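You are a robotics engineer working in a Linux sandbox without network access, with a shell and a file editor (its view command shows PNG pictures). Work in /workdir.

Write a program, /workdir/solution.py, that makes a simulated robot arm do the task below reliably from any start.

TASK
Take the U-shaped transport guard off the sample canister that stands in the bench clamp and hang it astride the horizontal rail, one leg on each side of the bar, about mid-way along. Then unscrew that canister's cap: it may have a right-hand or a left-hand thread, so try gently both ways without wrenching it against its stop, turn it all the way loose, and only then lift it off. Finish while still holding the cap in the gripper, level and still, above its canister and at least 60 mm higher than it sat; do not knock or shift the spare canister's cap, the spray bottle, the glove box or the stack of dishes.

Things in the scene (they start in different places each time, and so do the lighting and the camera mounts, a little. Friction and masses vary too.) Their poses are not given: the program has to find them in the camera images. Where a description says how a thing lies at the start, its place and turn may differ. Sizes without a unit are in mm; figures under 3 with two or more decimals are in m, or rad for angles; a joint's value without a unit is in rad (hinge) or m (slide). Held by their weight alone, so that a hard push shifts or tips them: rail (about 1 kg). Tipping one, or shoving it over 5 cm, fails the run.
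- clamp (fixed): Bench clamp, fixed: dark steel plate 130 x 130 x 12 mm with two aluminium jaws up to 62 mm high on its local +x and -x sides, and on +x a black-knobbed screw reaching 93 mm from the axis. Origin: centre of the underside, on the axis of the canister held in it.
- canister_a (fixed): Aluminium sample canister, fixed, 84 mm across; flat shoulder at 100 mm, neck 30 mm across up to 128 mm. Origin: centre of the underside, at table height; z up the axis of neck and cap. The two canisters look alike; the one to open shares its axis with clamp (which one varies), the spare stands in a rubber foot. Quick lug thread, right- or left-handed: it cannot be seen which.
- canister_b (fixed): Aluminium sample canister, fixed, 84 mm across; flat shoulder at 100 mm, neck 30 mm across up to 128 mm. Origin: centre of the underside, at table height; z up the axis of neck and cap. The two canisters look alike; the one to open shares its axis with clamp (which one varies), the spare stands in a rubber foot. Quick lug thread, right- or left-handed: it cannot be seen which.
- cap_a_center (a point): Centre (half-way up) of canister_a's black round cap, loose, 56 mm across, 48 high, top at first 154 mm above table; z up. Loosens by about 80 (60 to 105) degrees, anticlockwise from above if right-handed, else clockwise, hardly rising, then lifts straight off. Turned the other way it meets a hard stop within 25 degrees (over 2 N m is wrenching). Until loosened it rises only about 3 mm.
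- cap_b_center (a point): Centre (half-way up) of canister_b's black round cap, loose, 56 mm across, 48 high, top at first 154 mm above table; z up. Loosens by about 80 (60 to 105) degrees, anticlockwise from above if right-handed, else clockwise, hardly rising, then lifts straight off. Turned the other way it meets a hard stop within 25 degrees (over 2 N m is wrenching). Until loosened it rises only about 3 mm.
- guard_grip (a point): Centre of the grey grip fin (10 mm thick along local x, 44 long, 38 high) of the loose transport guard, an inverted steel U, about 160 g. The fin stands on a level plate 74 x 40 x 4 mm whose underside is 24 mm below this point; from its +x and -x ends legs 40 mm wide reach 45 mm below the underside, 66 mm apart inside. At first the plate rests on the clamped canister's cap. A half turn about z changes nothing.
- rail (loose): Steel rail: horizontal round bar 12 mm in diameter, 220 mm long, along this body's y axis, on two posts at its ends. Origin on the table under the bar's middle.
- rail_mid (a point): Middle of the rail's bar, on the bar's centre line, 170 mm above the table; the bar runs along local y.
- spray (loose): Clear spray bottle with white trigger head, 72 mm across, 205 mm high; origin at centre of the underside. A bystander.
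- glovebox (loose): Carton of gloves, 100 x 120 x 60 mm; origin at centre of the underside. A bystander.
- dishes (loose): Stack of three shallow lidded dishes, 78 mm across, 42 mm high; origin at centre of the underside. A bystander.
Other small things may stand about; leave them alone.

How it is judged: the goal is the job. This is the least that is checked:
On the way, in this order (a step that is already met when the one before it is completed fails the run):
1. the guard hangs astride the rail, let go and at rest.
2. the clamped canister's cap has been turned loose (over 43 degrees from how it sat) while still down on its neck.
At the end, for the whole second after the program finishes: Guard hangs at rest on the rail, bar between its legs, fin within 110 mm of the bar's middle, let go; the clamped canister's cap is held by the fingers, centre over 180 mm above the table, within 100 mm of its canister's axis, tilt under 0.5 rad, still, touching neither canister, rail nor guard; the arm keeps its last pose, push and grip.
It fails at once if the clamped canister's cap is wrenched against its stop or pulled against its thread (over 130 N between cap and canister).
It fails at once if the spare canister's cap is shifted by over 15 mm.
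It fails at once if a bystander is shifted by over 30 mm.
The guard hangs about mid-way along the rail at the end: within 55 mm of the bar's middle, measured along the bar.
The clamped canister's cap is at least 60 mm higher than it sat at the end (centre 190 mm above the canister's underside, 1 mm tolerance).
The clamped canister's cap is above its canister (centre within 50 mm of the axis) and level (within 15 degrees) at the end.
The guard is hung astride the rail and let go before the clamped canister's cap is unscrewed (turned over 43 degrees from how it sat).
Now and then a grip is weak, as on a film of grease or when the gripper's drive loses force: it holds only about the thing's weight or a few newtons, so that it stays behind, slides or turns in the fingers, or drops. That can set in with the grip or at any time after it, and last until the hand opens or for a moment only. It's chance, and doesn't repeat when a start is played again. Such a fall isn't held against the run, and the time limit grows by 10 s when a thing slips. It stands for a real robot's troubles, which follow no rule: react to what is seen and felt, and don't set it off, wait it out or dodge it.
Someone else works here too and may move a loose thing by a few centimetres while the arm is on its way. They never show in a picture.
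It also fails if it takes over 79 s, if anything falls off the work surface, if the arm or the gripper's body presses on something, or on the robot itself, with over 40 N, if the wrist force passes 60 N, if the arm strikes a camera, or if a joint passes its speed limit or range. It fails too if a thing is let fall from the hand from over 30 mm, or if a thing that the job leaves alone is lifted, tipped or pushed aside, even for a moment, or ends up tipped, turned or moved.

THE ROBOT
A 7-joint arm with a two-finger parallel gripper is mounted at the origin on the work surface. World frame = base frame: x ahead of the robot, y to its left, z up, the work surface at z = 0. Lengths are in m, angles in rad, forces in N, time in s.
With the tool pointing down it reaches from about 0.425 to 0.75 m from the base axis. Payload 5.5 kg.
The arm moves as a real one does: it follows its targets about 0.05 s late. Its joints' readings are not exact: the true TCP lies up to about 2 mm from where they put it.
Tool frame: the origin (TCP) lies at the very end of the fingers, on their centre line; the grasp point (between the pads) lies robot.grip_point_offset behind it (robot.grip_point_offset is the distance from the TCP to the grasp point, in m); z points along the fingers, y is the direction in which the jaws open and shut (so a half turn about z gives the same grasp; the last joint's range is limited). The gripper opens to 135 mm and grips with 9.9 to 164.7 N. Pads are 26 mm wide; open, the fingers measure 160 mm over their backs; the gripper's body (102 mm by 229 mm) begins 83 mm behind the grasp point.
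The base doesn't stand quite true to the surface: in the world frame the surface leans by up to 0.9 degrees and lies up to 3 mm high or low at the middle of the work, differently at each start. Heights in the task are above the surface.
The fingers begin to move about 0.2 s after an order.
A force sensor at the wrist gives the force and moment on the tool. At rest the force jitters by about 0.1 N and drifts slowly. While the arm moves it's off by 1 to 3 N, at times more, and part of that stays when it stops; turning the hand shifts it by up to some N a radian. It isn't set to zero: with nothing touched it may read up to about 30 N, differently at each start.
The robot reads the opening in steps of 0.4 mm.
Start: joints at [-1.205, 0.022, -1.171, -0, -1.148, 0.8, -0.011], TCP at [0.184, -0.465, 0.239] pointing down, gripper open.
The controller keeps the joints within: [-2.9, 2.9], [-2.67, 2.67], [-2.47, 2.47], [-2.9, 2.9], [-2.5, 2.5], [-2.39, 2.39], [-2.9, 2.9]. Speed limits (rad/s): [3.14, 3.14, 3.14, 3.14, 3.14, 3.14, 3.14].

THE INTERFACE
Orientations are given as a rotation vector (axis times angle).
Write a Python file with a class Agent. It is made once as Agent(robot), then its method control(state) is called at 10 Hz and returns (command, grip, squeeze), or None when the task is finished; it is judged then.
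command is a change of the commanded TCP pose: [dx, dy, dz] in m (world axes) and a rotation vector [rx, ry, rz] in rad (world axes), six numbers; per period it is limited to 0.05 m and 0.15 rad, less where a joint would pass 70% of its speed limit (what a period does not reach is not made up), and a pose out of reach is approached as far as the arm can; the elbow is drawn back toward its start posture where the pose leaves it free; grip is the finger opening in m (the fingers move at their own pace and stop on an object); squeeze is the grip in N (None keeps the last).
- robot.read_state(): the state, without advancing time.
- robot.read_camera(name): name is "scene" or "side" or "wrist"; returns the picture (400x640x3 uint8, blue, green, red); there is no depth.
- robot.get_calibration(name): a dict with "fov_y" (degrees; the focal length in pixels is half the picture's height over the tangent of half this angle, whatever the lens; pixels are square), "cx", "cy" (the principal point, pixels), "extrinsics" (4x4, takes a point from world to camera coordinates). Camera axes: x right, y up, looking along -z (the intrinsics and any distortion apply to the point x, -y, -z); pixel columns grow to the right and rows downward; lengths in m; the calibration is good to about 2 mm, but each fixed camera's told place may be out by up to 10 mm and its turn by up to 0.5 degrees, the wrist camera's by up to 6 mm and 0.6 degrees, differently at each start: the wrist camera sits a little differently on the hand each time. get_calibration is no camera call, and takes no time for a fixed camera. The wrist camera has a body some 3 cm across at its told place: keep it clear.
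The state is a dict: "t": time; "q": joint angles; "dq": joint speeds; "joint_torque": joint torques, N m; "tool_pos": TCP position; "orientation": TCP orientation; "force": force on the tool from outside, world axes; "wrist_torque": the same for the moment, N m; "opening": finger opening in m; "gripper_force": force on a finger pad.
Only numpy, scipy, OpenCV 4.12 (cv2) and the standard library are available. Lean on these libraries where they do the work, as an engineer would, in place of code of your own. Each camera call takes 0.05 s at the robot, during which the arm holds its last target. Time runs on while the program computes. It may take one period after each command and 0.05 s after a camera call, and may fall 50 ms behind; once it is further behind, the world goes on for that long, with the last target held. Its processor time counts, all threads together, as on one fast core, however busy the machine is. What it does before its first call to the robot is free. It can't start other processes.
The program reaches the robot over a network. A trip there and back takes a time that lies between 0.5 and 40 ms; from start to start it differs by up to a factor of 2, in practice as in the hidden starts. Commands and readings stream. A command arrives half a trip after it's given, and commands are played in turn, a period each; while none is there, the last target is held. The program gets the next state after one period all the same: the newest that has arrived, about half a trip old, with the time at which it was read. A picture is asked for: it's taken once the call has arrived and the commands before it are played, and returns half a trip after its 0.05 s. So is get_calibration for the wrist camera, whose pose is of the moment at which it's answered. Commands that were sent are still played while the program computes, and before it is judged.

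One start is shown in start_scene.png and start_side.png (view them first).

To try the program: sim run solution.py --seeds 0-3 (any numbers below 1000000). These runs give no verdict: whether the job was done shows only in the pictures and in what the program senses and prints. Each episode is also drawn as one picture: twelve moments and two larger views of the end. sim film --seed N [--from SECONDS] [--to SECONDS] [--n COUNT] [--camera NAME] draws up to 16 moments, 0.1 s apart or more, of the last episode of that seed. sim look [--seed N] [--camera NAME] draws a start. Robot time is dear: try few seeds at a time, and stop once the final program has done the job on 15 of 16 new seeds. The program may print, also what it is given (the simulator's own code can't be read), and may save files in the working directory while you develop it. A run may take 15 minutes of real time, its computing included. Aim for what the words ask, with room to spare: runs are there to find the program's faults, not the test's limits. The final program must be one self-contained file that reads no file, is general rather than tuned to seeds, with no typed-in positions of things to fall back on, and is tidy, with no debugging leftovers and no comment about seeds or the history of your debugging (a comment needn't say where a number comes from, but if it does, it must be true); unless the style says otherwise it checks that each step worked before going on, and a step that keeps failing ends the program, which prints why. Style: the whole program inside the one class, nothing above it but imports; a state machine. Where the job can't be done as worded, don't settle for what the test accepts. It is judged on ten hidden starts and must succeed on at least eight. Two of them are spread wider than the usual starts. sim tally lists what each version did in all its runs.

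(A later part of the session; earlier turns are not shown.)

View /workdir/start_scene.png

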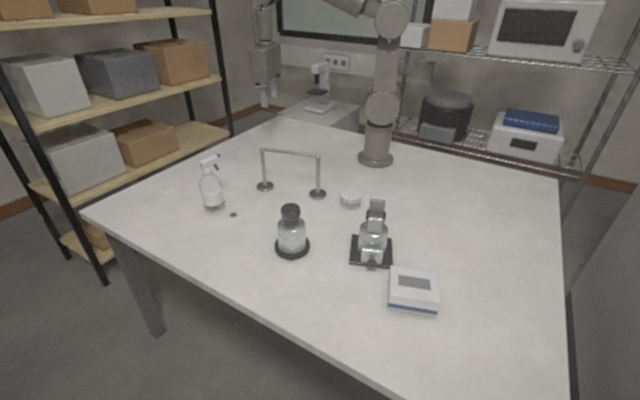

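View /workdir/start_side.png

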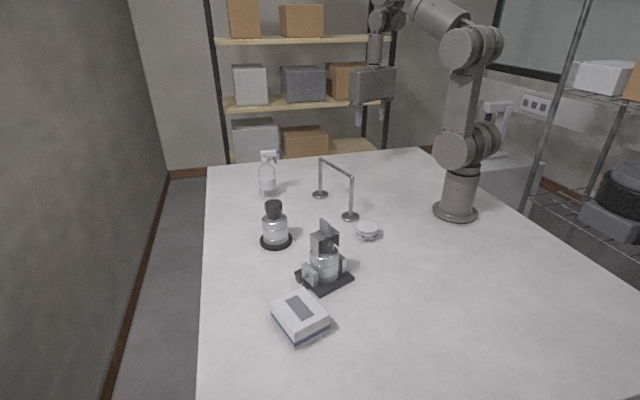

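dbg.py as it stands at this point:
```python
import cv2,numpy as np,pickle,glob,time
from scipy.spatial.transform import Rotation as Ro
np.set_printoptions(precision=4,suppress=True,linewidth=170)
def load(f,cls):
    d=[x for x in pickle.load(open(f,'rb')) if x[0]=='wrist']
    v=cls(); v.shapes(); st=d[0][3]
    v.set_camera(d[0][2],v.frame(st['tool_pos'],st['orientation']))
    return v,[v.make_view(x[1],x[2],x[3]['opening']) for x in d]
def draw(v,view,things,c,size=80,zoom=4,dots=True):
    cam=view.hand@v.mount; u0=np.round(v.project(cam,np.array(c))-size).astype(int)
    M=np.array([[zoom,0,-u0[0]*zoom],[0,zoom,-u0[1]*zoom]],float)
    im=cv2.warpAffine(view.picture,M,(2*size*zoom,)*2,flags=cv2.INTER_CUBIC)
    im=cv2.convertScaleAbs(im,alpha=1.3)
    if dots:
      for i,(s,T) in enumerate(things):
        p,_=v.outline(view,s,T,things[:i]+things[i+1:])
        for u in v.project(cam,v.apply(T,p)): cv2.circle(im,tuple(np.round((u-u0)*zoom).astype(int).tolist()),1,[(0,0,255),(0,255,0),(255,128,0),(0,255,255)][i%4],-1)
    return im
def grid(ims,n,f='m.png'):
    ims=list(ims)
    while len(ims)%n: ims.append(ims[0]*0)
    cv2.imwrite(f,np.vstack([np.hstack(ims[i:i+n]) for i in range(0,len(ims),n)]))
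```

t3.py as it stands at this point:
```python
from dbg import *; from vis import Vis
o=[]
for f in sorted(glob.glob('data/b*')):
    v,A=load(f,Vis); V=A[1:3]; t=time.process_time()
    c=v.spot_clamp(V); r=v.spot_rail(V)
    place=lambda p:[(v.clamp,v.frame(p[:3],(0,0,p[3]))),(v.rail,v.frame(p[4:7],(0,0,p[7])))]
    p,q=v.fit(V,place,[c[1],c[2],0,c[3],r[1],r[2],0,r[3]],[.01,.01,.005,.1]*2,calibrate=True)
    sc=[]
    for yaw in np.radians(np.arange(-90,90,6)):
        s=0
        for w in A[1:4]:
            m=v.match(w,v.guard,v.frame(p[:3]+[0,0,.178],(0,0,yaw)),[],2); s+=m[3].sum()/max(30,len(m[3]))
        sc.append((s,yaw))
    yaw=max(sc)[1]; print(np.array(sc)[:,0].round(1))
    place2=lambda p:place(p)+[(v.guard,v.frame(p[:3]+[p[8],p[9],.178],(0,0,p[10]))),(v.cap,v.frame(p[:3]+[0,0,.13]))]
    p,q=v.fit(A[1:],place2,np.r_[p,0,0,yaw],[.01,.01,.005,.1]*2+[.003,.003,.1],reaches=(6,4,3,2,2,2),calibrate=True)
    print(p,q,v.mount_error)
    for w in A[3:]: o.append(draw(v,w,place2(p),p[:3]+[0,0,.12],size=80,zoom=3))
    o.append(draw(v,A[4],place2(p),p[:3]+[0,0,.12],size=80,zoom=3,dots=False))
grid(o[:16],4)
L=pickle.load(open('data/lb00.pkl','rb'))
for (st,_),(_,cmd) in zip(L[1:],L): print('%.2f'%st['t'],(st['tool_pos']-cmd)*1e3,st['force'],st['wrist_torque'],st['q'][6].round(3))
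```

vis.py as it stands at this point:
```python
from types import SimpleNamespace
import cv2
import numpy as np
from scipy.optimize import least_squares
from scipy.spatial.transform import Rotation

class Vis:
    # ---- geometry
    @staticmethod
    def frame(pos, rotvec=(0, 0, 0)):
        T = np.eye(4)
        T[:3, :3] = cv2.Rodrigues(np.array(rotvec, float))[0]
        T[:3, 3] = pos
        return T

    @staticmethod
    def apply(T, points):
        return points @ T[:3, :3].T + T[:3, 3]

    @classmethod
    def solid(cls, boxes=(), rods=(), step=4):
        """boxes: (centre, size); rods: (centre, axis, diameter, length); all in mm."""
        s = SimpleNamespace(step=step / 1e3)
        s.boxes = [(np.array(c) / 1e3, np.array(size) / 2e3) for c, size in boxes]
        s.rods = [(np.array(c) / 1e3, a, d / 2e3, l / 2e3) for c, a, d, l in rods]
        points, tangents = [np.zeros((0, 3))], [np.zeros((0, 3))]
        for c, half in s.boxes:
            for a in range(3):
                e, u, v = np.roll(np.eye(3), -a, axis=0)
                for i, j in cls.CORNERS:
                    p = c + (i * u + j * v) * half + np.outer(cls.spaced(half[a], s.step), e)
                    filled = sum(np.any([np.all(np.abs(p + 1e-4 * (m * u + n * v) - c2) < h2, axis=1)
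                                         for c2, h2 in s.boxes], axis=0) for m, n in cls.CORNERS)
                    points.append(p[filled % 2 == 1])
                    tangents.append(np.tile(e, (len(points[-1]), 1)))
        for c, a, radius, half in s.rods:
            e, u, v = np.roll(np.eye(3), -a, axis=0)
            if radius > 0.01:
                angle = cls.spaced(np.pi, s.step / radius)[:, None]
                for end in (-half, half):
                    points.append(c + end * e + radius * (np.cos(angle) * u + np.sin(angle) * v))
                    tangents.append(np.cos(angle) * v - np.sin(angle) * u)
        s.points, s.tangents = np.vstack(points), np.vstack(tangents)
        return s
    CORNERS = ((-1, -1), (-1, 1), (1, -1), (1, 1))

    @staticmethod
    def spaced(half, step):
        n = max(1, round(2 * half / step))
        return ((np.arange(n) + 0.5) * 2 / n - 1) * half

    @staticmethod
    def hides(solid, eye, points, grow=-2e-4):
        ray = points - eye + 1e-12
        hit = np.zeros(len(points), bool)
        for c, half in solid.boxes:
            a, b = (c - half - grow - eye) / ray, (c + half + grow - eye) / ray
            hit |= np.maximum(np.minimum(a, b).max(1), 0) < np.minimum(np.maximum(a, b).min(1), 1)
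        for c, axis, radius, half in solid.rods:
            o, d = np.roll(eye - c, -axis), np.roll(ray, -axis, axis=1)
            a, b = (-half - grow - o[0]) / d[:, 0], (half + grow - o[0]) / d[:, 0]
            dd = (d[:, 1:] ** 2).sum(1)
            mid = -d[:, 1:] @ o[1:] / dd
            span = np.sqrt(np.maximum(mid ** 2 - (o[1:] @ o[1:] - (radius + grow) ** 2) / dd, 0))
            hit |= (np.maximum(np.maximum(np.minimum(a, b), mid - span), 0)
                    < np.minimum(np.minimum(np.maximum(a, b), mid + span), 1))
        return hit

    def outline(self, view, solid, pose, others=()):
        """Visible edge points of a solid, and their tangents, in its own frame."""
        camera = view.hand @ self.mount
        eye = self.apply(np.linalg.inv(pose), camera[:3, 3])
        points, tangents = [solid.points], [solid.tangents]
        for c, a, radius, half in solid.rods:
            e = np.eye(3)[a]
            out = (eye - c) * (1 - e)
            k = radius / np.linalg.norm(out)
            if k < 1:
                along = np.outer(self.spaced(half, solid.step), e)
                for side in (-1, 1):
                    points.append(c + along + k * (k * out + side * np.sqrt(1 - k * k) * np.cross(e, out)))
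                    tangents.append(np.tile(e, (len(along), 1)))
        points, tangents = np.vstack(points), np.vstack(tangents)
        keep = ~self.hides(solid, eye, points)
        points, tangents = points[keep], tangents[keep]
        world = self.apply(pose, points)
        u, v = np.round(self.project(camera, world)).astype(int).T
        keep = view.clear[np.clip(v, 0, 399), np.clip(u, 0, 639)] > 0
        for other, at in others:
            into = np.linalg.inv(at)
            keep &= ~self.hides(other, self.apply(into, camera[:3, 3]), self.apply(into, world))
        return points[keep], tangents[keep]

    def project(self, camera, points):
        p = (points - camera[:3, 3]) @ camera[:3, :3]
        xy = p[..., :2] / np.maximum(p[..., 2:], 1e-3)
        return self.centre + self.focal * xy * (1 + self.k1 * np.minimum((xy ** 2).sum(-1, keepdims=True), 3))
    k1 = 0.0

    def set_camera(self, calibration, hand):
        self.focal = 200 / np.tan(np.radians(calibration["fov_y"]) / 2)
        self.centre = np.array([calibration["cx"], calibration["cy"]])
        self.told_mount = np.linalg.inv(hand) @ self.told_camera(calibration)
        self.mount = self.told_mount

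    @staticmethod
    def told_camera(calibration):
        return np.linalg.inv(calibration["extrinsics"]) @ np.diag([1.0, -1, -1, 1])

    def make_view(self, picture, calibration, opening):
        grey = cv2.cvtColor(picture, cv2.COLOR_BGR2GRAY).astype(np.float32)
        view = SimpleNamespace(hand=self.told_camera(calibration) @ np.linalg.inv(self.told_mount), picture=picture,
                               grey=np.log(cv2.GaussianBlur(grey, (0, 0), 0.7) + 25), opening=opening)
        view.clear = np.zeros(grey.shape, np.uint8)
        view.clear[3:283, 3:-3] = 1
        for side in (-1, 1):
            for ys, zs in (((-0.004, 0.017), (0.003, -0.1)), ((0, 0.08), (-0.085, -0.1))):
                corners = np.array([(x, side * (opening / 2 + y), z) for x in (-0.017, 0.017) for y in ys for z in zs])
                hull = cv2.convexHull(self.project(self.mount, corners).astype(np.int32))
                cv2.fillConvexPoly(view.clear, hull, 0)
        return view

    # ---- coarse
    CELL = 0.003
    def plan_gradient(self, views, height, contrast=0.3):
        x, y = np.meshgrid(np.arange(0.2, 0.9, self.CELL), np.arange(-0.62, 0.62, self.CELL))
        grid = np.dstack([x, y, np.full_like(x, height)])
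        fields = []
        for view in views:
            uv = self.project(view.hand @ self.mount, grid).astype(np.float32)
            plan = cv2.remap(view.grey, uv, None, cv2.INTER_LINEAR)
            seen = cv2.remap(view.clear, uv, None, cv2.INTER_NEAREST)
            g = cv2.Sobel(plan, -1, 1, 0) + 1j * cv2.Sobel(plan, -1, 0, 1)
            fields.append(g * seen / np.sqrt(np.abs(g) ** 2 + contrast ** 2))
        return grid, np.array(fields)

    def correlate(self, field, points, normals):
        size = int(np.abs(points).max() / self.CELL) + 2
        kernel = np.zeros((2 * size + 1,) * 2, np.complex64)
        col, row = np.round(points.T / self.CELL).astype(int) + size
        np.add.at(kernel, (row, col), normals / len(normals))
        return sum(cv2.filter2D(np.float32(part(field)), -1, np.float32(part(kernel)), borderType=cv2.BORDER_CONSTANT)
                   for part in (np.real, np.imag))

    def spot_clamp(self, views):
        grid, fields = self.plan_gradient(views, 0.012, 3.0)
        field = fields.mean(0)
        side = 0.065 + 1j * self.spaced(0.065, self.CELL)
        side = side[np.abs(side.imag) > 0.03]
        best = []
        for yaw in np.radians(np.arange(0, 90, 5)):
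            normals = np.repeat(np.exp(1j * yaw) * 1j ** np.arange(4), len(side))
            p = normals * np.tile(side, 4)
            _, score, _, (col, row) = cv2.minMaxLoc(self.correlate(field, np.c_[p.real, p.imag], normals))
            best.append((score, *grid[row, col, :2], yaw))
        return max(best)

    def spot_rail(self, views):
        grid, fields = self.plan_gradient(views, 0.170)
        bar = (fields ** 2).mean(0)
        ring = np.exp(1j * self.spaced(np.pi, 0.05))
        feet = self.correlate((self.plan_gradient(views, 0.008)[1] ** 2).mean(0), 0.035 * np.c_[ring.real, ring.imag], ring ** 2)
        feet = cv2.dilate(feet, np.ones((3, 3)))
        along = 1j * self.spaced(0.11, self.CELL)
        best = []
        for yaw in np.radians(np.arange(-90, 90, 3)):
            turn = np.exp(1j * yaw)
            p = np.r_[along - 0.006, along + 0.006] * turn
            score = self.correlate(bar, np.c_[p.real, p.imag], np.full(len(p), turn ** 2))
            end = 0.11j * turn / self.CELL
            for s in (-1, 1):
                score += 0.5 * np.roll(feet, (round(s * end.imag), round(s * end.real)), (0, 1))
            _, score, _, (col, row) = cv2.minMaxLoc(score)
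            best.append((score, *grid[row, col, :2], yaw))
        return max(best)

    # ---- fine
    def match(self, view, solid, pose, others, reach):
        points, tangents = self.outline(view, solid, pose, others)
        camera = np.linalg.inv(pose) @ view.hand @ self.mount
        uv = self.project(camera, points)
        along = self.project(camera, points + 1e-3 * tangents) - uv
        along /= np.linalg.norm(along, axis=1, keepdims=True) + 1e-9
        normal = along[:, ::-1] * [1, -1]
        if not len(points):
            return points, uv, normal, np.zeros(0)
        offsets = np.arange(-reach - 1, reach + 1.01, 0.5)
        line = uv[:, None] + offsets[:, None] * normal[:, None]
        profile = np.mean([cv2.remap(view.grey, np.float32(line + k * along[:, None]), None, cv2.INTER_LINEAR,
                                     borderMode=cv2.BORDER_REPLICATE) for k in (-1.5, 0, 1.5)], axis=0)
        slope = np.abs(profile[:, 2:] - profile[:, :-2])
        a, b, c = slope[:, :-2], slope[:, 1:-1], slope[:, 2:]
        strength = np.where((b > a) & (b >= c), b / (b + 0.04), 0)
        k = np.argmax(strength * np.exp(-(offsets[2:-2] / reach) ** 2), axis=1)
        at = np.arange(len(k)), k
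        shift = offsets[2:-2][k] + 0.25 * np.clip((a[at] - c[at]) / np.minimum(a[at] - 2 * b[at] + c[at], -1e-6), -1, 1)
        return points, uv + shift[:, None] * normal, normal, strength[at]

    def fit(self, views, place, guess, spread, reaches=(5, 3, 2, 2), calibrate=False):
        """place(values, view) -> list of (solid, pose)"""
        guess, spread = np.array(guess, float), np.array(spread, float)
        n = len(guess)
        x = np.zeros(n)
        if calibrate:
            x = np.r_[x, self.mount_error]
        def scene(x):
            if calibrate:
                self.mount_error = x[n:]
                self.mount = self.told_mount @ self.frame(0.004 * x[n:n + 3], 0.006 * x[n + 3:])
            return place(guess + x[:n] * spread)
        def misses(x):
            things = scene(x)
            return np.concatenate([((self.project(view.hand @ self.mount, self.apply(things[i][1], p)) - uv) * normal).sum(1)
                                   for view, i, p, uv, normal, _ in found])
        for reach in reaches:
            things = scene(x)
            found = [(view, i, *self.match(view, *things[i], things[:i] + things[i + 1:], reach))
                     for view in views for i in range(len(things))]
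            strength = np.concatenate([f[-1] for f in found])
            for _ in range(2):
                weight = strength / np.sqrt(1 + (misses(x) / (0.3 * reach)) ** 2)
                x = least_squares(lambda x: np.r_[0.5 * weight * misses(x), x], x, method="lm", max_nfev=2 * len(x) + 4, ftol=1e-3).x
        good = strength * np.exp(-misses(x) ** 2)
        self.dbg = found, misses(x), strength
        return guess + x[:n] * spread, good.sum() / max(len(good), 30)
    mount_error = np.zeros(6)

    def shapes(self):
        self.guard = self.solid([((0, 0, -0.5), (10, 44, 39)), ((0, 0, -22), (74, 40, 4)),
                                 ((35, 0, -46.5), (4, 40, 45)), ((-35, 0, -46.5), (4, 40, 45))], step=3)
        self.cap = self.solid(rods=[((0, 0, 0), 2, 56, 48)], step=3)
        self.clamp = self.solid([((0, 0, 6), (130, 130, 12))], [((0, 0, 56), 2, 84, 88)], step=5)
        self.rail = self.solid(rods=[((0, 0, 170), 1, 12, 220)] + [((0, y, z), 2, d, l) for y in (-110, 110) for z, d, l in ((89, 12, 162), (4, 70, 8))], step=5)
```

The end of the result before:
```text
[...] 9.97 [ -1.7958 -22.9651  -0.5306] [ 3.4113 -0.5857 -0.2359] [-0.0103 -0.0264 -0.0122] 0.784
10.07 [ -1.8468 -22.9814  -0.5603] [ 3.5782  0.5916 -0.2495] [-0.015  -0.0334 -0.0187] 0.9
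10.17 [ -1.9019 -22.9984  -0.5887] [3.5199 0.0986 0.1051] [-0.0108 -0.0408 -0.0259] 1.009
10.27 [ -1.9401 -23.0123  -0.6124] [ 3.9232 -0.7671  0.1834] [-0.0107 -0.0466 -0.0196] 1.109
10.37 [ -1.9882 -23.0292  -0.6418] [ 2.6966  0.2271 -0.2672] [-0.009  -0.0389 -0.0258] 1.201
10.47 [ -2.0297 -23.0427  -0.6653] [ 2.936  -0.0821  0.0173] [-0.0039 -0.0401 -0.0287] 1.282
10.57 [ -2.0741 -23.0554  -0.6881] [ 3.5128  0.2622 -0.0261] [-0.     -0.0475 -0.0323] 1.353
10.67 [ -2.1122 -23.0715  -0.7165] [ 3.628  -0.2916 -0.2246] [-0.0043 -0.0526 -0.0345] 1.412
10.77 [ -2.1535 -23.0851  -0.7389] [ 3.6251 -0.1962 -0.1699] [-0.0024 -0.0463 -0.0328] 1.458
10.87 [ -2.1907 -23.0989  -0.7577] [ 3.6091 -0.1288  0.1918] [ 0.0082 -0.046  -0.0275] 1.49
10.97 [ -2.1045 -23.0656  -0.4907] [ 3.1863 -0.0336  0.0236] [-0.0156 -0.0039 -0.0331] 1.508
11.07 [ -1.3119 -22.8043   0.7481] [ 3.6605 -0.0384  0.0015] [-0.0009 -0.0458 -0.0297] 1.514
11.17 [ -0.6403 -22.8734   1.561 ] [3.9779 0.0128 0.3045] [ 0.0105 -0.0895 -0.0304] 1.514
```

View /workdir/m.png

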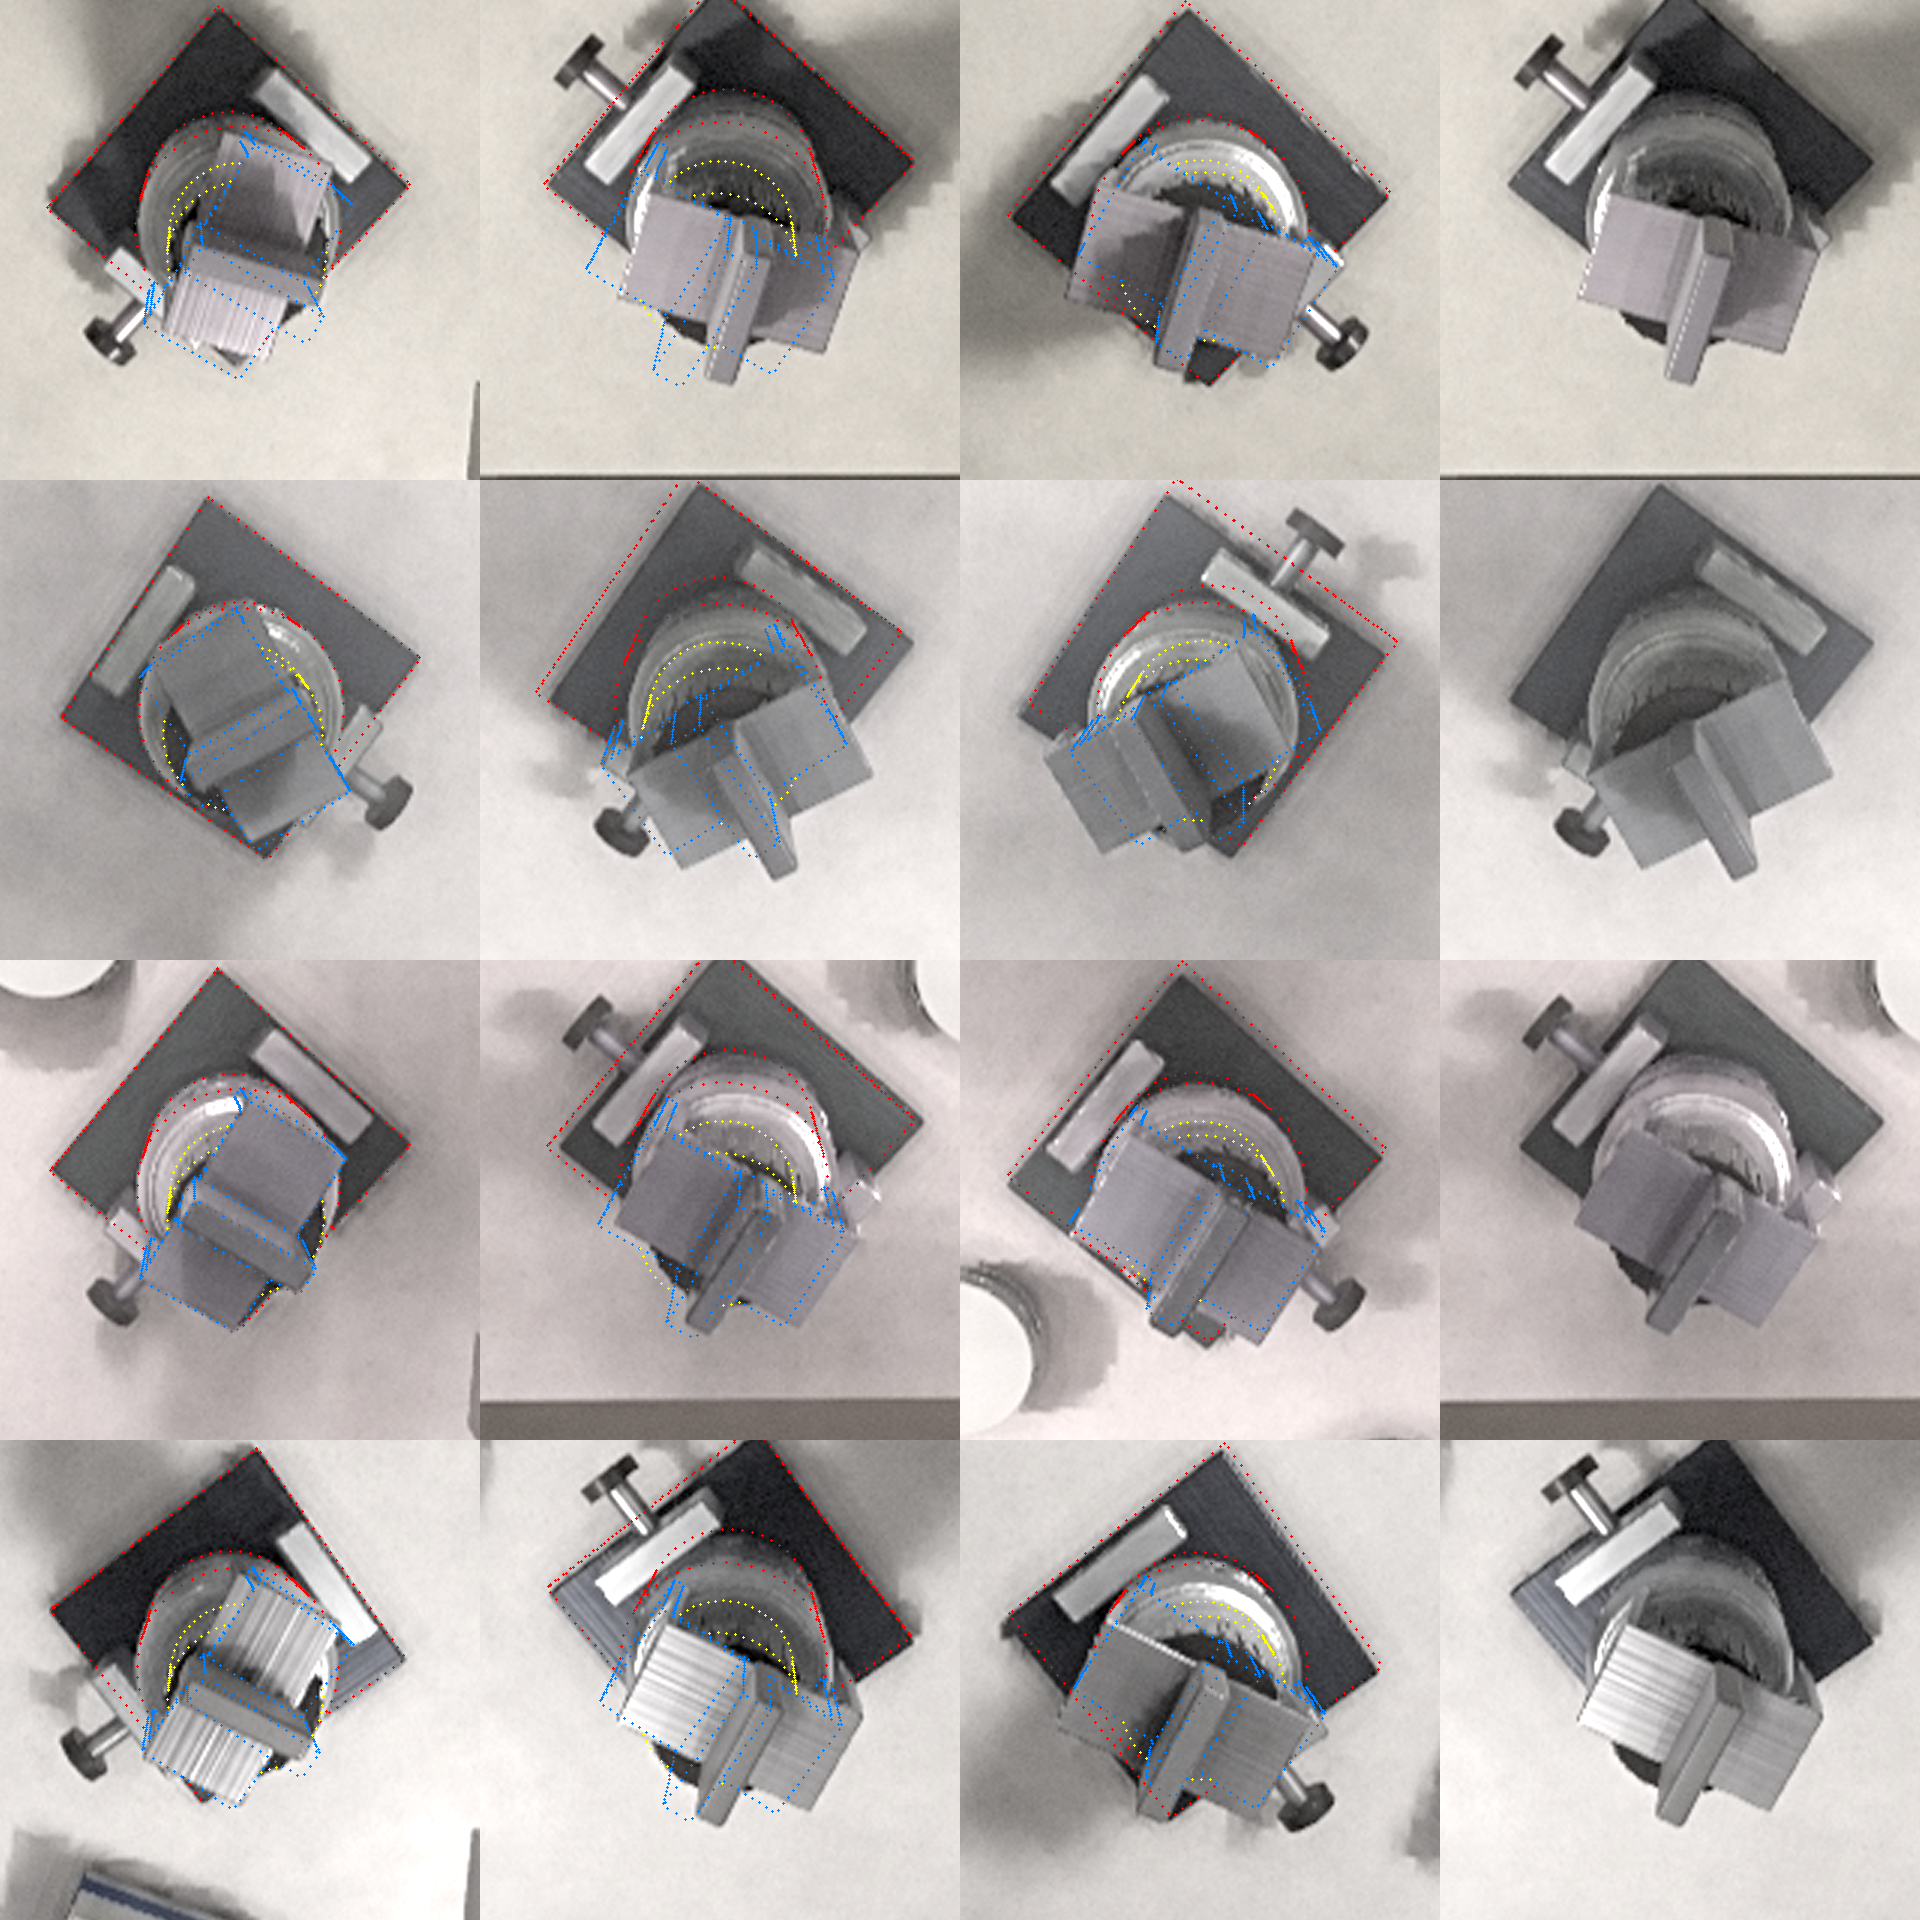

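```bash
cd /workdir; python3 - <<'E'
s=open('vis.py').read()
s=s.replace("def solid(cls, boxes=(), rods=(), step=4):","def solid(cls, boxes=(), rods=(), step=4, contrast=0.04, dark=False):").replace("SimpleNamespace(step=step / 1e3)","SimpleNamespace(step=step / 1e3, contrast=contrast, dark=dark)")
s=s.replace("""        world = self.apply(pose, points)
""","""        if solid.dark:
            across = np.cross(tangents, points - eye)
            across *= 1e-3 / np.linalg.norm(across, axis=1, keepdims=True)
            side = np.subtract(*[1.0 * self.hides(solid, eye, 2 * (points + k * across) - eye) for k in (-1, 1)])
            points, tangents = points[side != 0], (tangents * side[:, None])[side != 0]
        world = self.apply(pose, points)
""")
s=s.replace("slope = np.abs(profile[:, 2:] - profile[:, :-2])","slope = profile[:, 2:] - profile[:, :-2]\n        slope = np.maximum(slope, 0) if solid.dark else np.abs(slope)")
s=s.replace("b / (b + 0.04)","b / (b + solid.contrast)")
s=s.replace("for view in views for i in range(len(things))]","for view in views for i in range(len(things)) if things[i][0].contrast]")
s=s.replace("self.clamp = self.solid([((0, 0, 6), (130, 130, 12))], [((0, 0, 56), 2, 84, 88)], step=5)","""self.clamp = self.solid([((0, 0, 6), (130, 130, 12))], step=4, contrast=0.15, dark=True)
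        self.canister = self.solid(rods=[((0, 0, 50), 2, 84, 96), ((0, 0, 130), 2, 55, 47)], contrast=None)""")
s=s.replace("2, 56, 48)], step=3)","2, 56, 48)], step=2, contrast=0.15, dark=True)")
open('vis.py','w').write(s)
E
cat > t3.py <<'E'
from dbg import *; from vis import Vis
import sys
Vis.k1=float(sys.argv[1])
o=[];res=[]
for f in sorted(glob.glob('data/b*')):
    v,A=load(f,Vis); V=A[1:3]; t=time.process_time()
    c=v.spot_clamp(V); r=v.spot_rail(V)
    pc=lambda p:[(v.clamp,v.frame(p[:3],(0,0,p[3]))),(v.canister,v.frame(p[:3]))]
    p,q=v.fit(A[1:],pc,[c[1],c[2],0,c[3]],[.01,.01,.005,.1],reaches=(10,6,4,2),calibrate=True)
    print(p,q,v.mount_error)
    sc=[]
    for yaw in np.radians(np.arange(-90,90,4)):
        s=0
        for w in A[3:]:
            m=v.match(w,v.guard,v.frame(p[:3]+[0,0,.178],(0,0,yaw)),[],2); s+=m[3].sum()/max(30,len(m[3]))
        sc.append((s,yaw))
    yaw=max(sc)[1]
    def place2(p):
        B=v.frame(p[:3],(p[7],p[8],0))
        return [(v.clamp,B@v.frame((0,0,0),(0,0,p[3]))),(v.canister,B),(v.guard,B@v.frame([p[4],p[5],.178+p[9]],(0,0,p[6])))]
    p,q=v.fit(A[1:],place2,np.r_[p,0,0,yaw,0,0,0],[.01,.01,.005,.1]+[.003,.003,.1,.01,.01,.002],reaches=(5,4,3,2,2,2),calibrate=True)
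    print('  ',p,q,v.mount_error); res.append(v.mount_error)
    for w in A[3:]: o.append(draw(v,w,place2(p),p[:3]+[0,0,.12],size=80,zoom=3))
    o.append(draw(v,A[2 if p[1]>0 else 1],place2(p),p[:3]+[0,0,.08],size=60,zoom=4))
grid(o[:16],4); np.save('mounts.npy',res)
E
for k in -0.02 0 -0.01; do OMP_NUM_THREADS=1 python3 t3.py $k; echo; done
```

View /workdir/m.png

```text
[ 0.4539  0.1853 -0.0004  1.2198] 0.42917861718990846 [ 0.2927 -0.6189 -0.238  -0.5536 -0.5449  0.5807]
   [ 0.4541  0.1855 -0.0001  1.2189 -0.0007 -0.0015  0.104   0.0076 -0.0056  0.0014] 0.37054003785252027 [ 0.6776 -0.1827  0.0104 -0.132  -1.0586  0.6639]
[ 0.4843 -0.2609  0.0012  0.4547] 0.38555022224980184 [ 0.0835 -0.8577 -0.048   0.1687  1.1089  0.6375]
   [ 0.4843 -0.2606  0.0027  0.453  -0.0003  0.0017 -0.1    -0.0022 -0.0073  0.0006] 0.3316905592544028 [-0.009  -0.6422  0.0506  0.4272  1.2189  1.1599]
[ 0.5238  0.1655 -0.0017  1.1548] 0.4267752722452797 [ 0.1722 -0.232  -0.3238 -0.2462 -0.7224  1.5497]
   [ 0.5244  0.1654 -0.001   1.1514 -0.0015 -0.002  -0.2532  0.0038  0.0028  0.0006] 0.43968084220146886 [ 0.0771  0.0862  0.1783  0.1484 -0.8447  2.1571]
[0.4749 0.276  0.0008 1.16  ] 0.39703800438335507 [ 0.053  -1.3776 -0.2491 -0.1147 -1.6049  0.511 ]
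   [ 0.4748  0.2758  0.0007  1.1624 -0.0021 -0.0003  0.2434  0.0006  0.0016  0.001 ] 0.35215241895180727 [-0.2648 -1.4344 -0.4175 -0.1527 -1.1636  0.4767]
[ 0.5483 -0.2426 -0.0037  1.3596] 0.4469665263252766 [-1.0243  0.5085 -0.4826 -0.5863  0.3323  0.2384]
   [ 0.5482 -0.2424 -0.0068  1.3584  0.0006 -0.0009 -0.4673  0.0017 -0.0003  0.0011] 0.3461337750550722 [-0.8942  0.9769 -0.2319  0.161   0.1581  0.1517]
[0.4294 0.1253 0.0036 1.4461] 0.4586191872439523 [-0.0854 -0.9716  0.3475 -0.4633 -0.658   1.0422]
   [ 0.4301  0.1247  0.0059  1.4408 -0.0005 -0.0001 -0.3508  0.0007 -0.0009  0.0007] 0.4385202867141496 [-0.372  -0.4929  0.2712  0.0235 -0.6902  1.992 ]

[ 0.4539  0.1852 -0.002   1.2214] 0.45339783426962876 [-0.0445 -0.3103 -0.422  -0.0204  0.0001  0.4638]
   [ 0.4541  0.1853 -0.0031  1.2208 -0.0004 -0.0017  0.0948  0.0056 -0.0063 -0.0002] 0.39015241741522977 [ 0.0757 -0.3071 -0.2577 -0.0266 -0.2097  0.5827]
[ 0.4844 -0.2609 -0.0002  0.4515] 0.41094107604981345 [ 0.37   -0.6949 -0.2312  0.4278  0.6032  1.1894]
   [ 0.4843 -0.2609  0.0001  0.4512 -0.0009  0.0021 -0.0977 -0.0035 -0.0037  0.0008] 0.3543871063739533 [ 0.3641 -0.6171 -0.1392  0.5812  0.5465  1.3096]
[ 0.5237  0.1654 -0.0026  1.1559] 0.45929976568046826 [-0.021  -0.0692 -0.4368  0.0437 -0.4074  1.3437]
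   [ 0.5239  0.1654 -0.0034  1.1539 -0.0014 -0.0016 -0.2531  0.0052  0.0049  0.0005] 0.4764674009578744 [-0.1841  0.0991 -0.0774  0.3598 -0.2806  1.8282]
[ 0.4747  0.2758 -0.001   1.165 ] 0.45748975967065897 [-0.0962 -1.2141 -0.5     0.1678 -1.2717 -0.3341]
   [ 0.4749  0.2759 -0.0016  1.1622 -0.0004 -0.0004  0.364  -0.0014 -0.0001 -0.0001] 0.34543013678374374 [-0.0738 -0.9611 -0.3855  0.5324 -1.3712  0.2581]
[ 0.5481 -0.2424 -0.0058  1.3564] 0.50279351778794 [-0.8841  0.6738 -0.7833 -0.3389  0.0838  0.527 ]
   [ 0.5482 -0.2424 -0.0084  1.3573  0.0005 -0.0005 -0.465   0.002   0.0005 -0.    ] 0.3490144224295266 [-0.8965  0.8466 -0.1889  0.0636  0.1374  0.3566]
[0.4293 0.1253 0.0025 1.4476] 0.47361949044208973 [-0.3495 -0.73    0.2285 -0.0563 -0.2488  0.8235]
   [ 0.4297  0.1251  0.0042  1.4435 -0.0001 -0.0002 -0.35    0.0022 -0.0014  0.0013] 0.47129858984507084 [-0.6365 -0.3811  0.1854  0.3808 -0.0954  1.7077]

[ 0.4539  0.1853 -0.0013  1.2209] 0.44488259483257314 [ 0.1306 -0.4675 -0.335  -0.2896 -0.28    0.5098]
   [ 0.4542  0.1854 -0.0016  1.2205 -0.0003 -0.0017  0.0922  0.0064 -0.0054  0.0006] 0.3775185473172741 [ 0.3092 -0.2496 -0.1252 -0.1229 -0.6273  0.7471]
[ 0.4843 -0.2609  0.0005  0.4522] 0.40054241859386946 [ 0.2127 -0.7679 -0.1434  0.309   0.8687  0.9854]
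   [ 0.4843 -0.2608  0.0012  0.4519 -0.0005  0.002  -0.1014 -0.0027 -0.0062  0.0007] 0.345188616536424 [ 0.2043 -0.6475 -0.0759  0.4873  0.8321  1.2609]
[ 0.5238  0.1655 -0.0021  1.155 ] 0.44838826140680416 [ 0.0913 -0.1672 -0.3751 -0.1269 -0.5903  1.4791]
   [ 0.5241  0.1654 -0.0021  1.1528 -0.0015 -0.0017 -0.2537  0.0049  0.0043  0.0006] 0.4624744838391058 [-0.0254  0.1102  0.0574  0.2657 -0.6196  1.9475]
[ 0.4748  0.2759 -0.0002  1.1632] 0.42116449214454826 [-0.0218 -1.2972 -0.3889  0.0236 -1.4209 -0.0954]
   [ 0.4749  0.2758  0.0002  1.1607 -0.0004 -0.0005  0.3172  0.     -0.0033  0.0007] 0.3226791525484414 [-0.0062 -1.1807 -0.2705  0.2527 -1.4738  0.3115]
[ 0.5482 -0.2425 -0.0045  1.3584] 0.4796131018555559 [-1.0042  0.5288 -0.6088 -0.5523  0.2668  0.3846]
   [ 0.5482 -0.2425 -0.0072  1.358   0.0005 -0.0006 -0.4648  0.0017  0.0003  0.0001] 0.34392669203573517 [-0.9213  0.8429 -0.2127  0.0018  0.1856  0.2687]
[0.4293 0.1253 0.0031 1.4465] 0.4714059746833933 [-0.2153 -0.8524  0.2876 -0.2594 -0.4601  0.9725]
   [ 0.4299  0.1249  0.0051  1.4425 -0.0004 -0.0002 -0.3516  0.0011 -0.0002  0.001 ] 0.45509025058127844 [-0.5053 -0.4482  0.2342  0.18   -0.3876  1.778 ]
```

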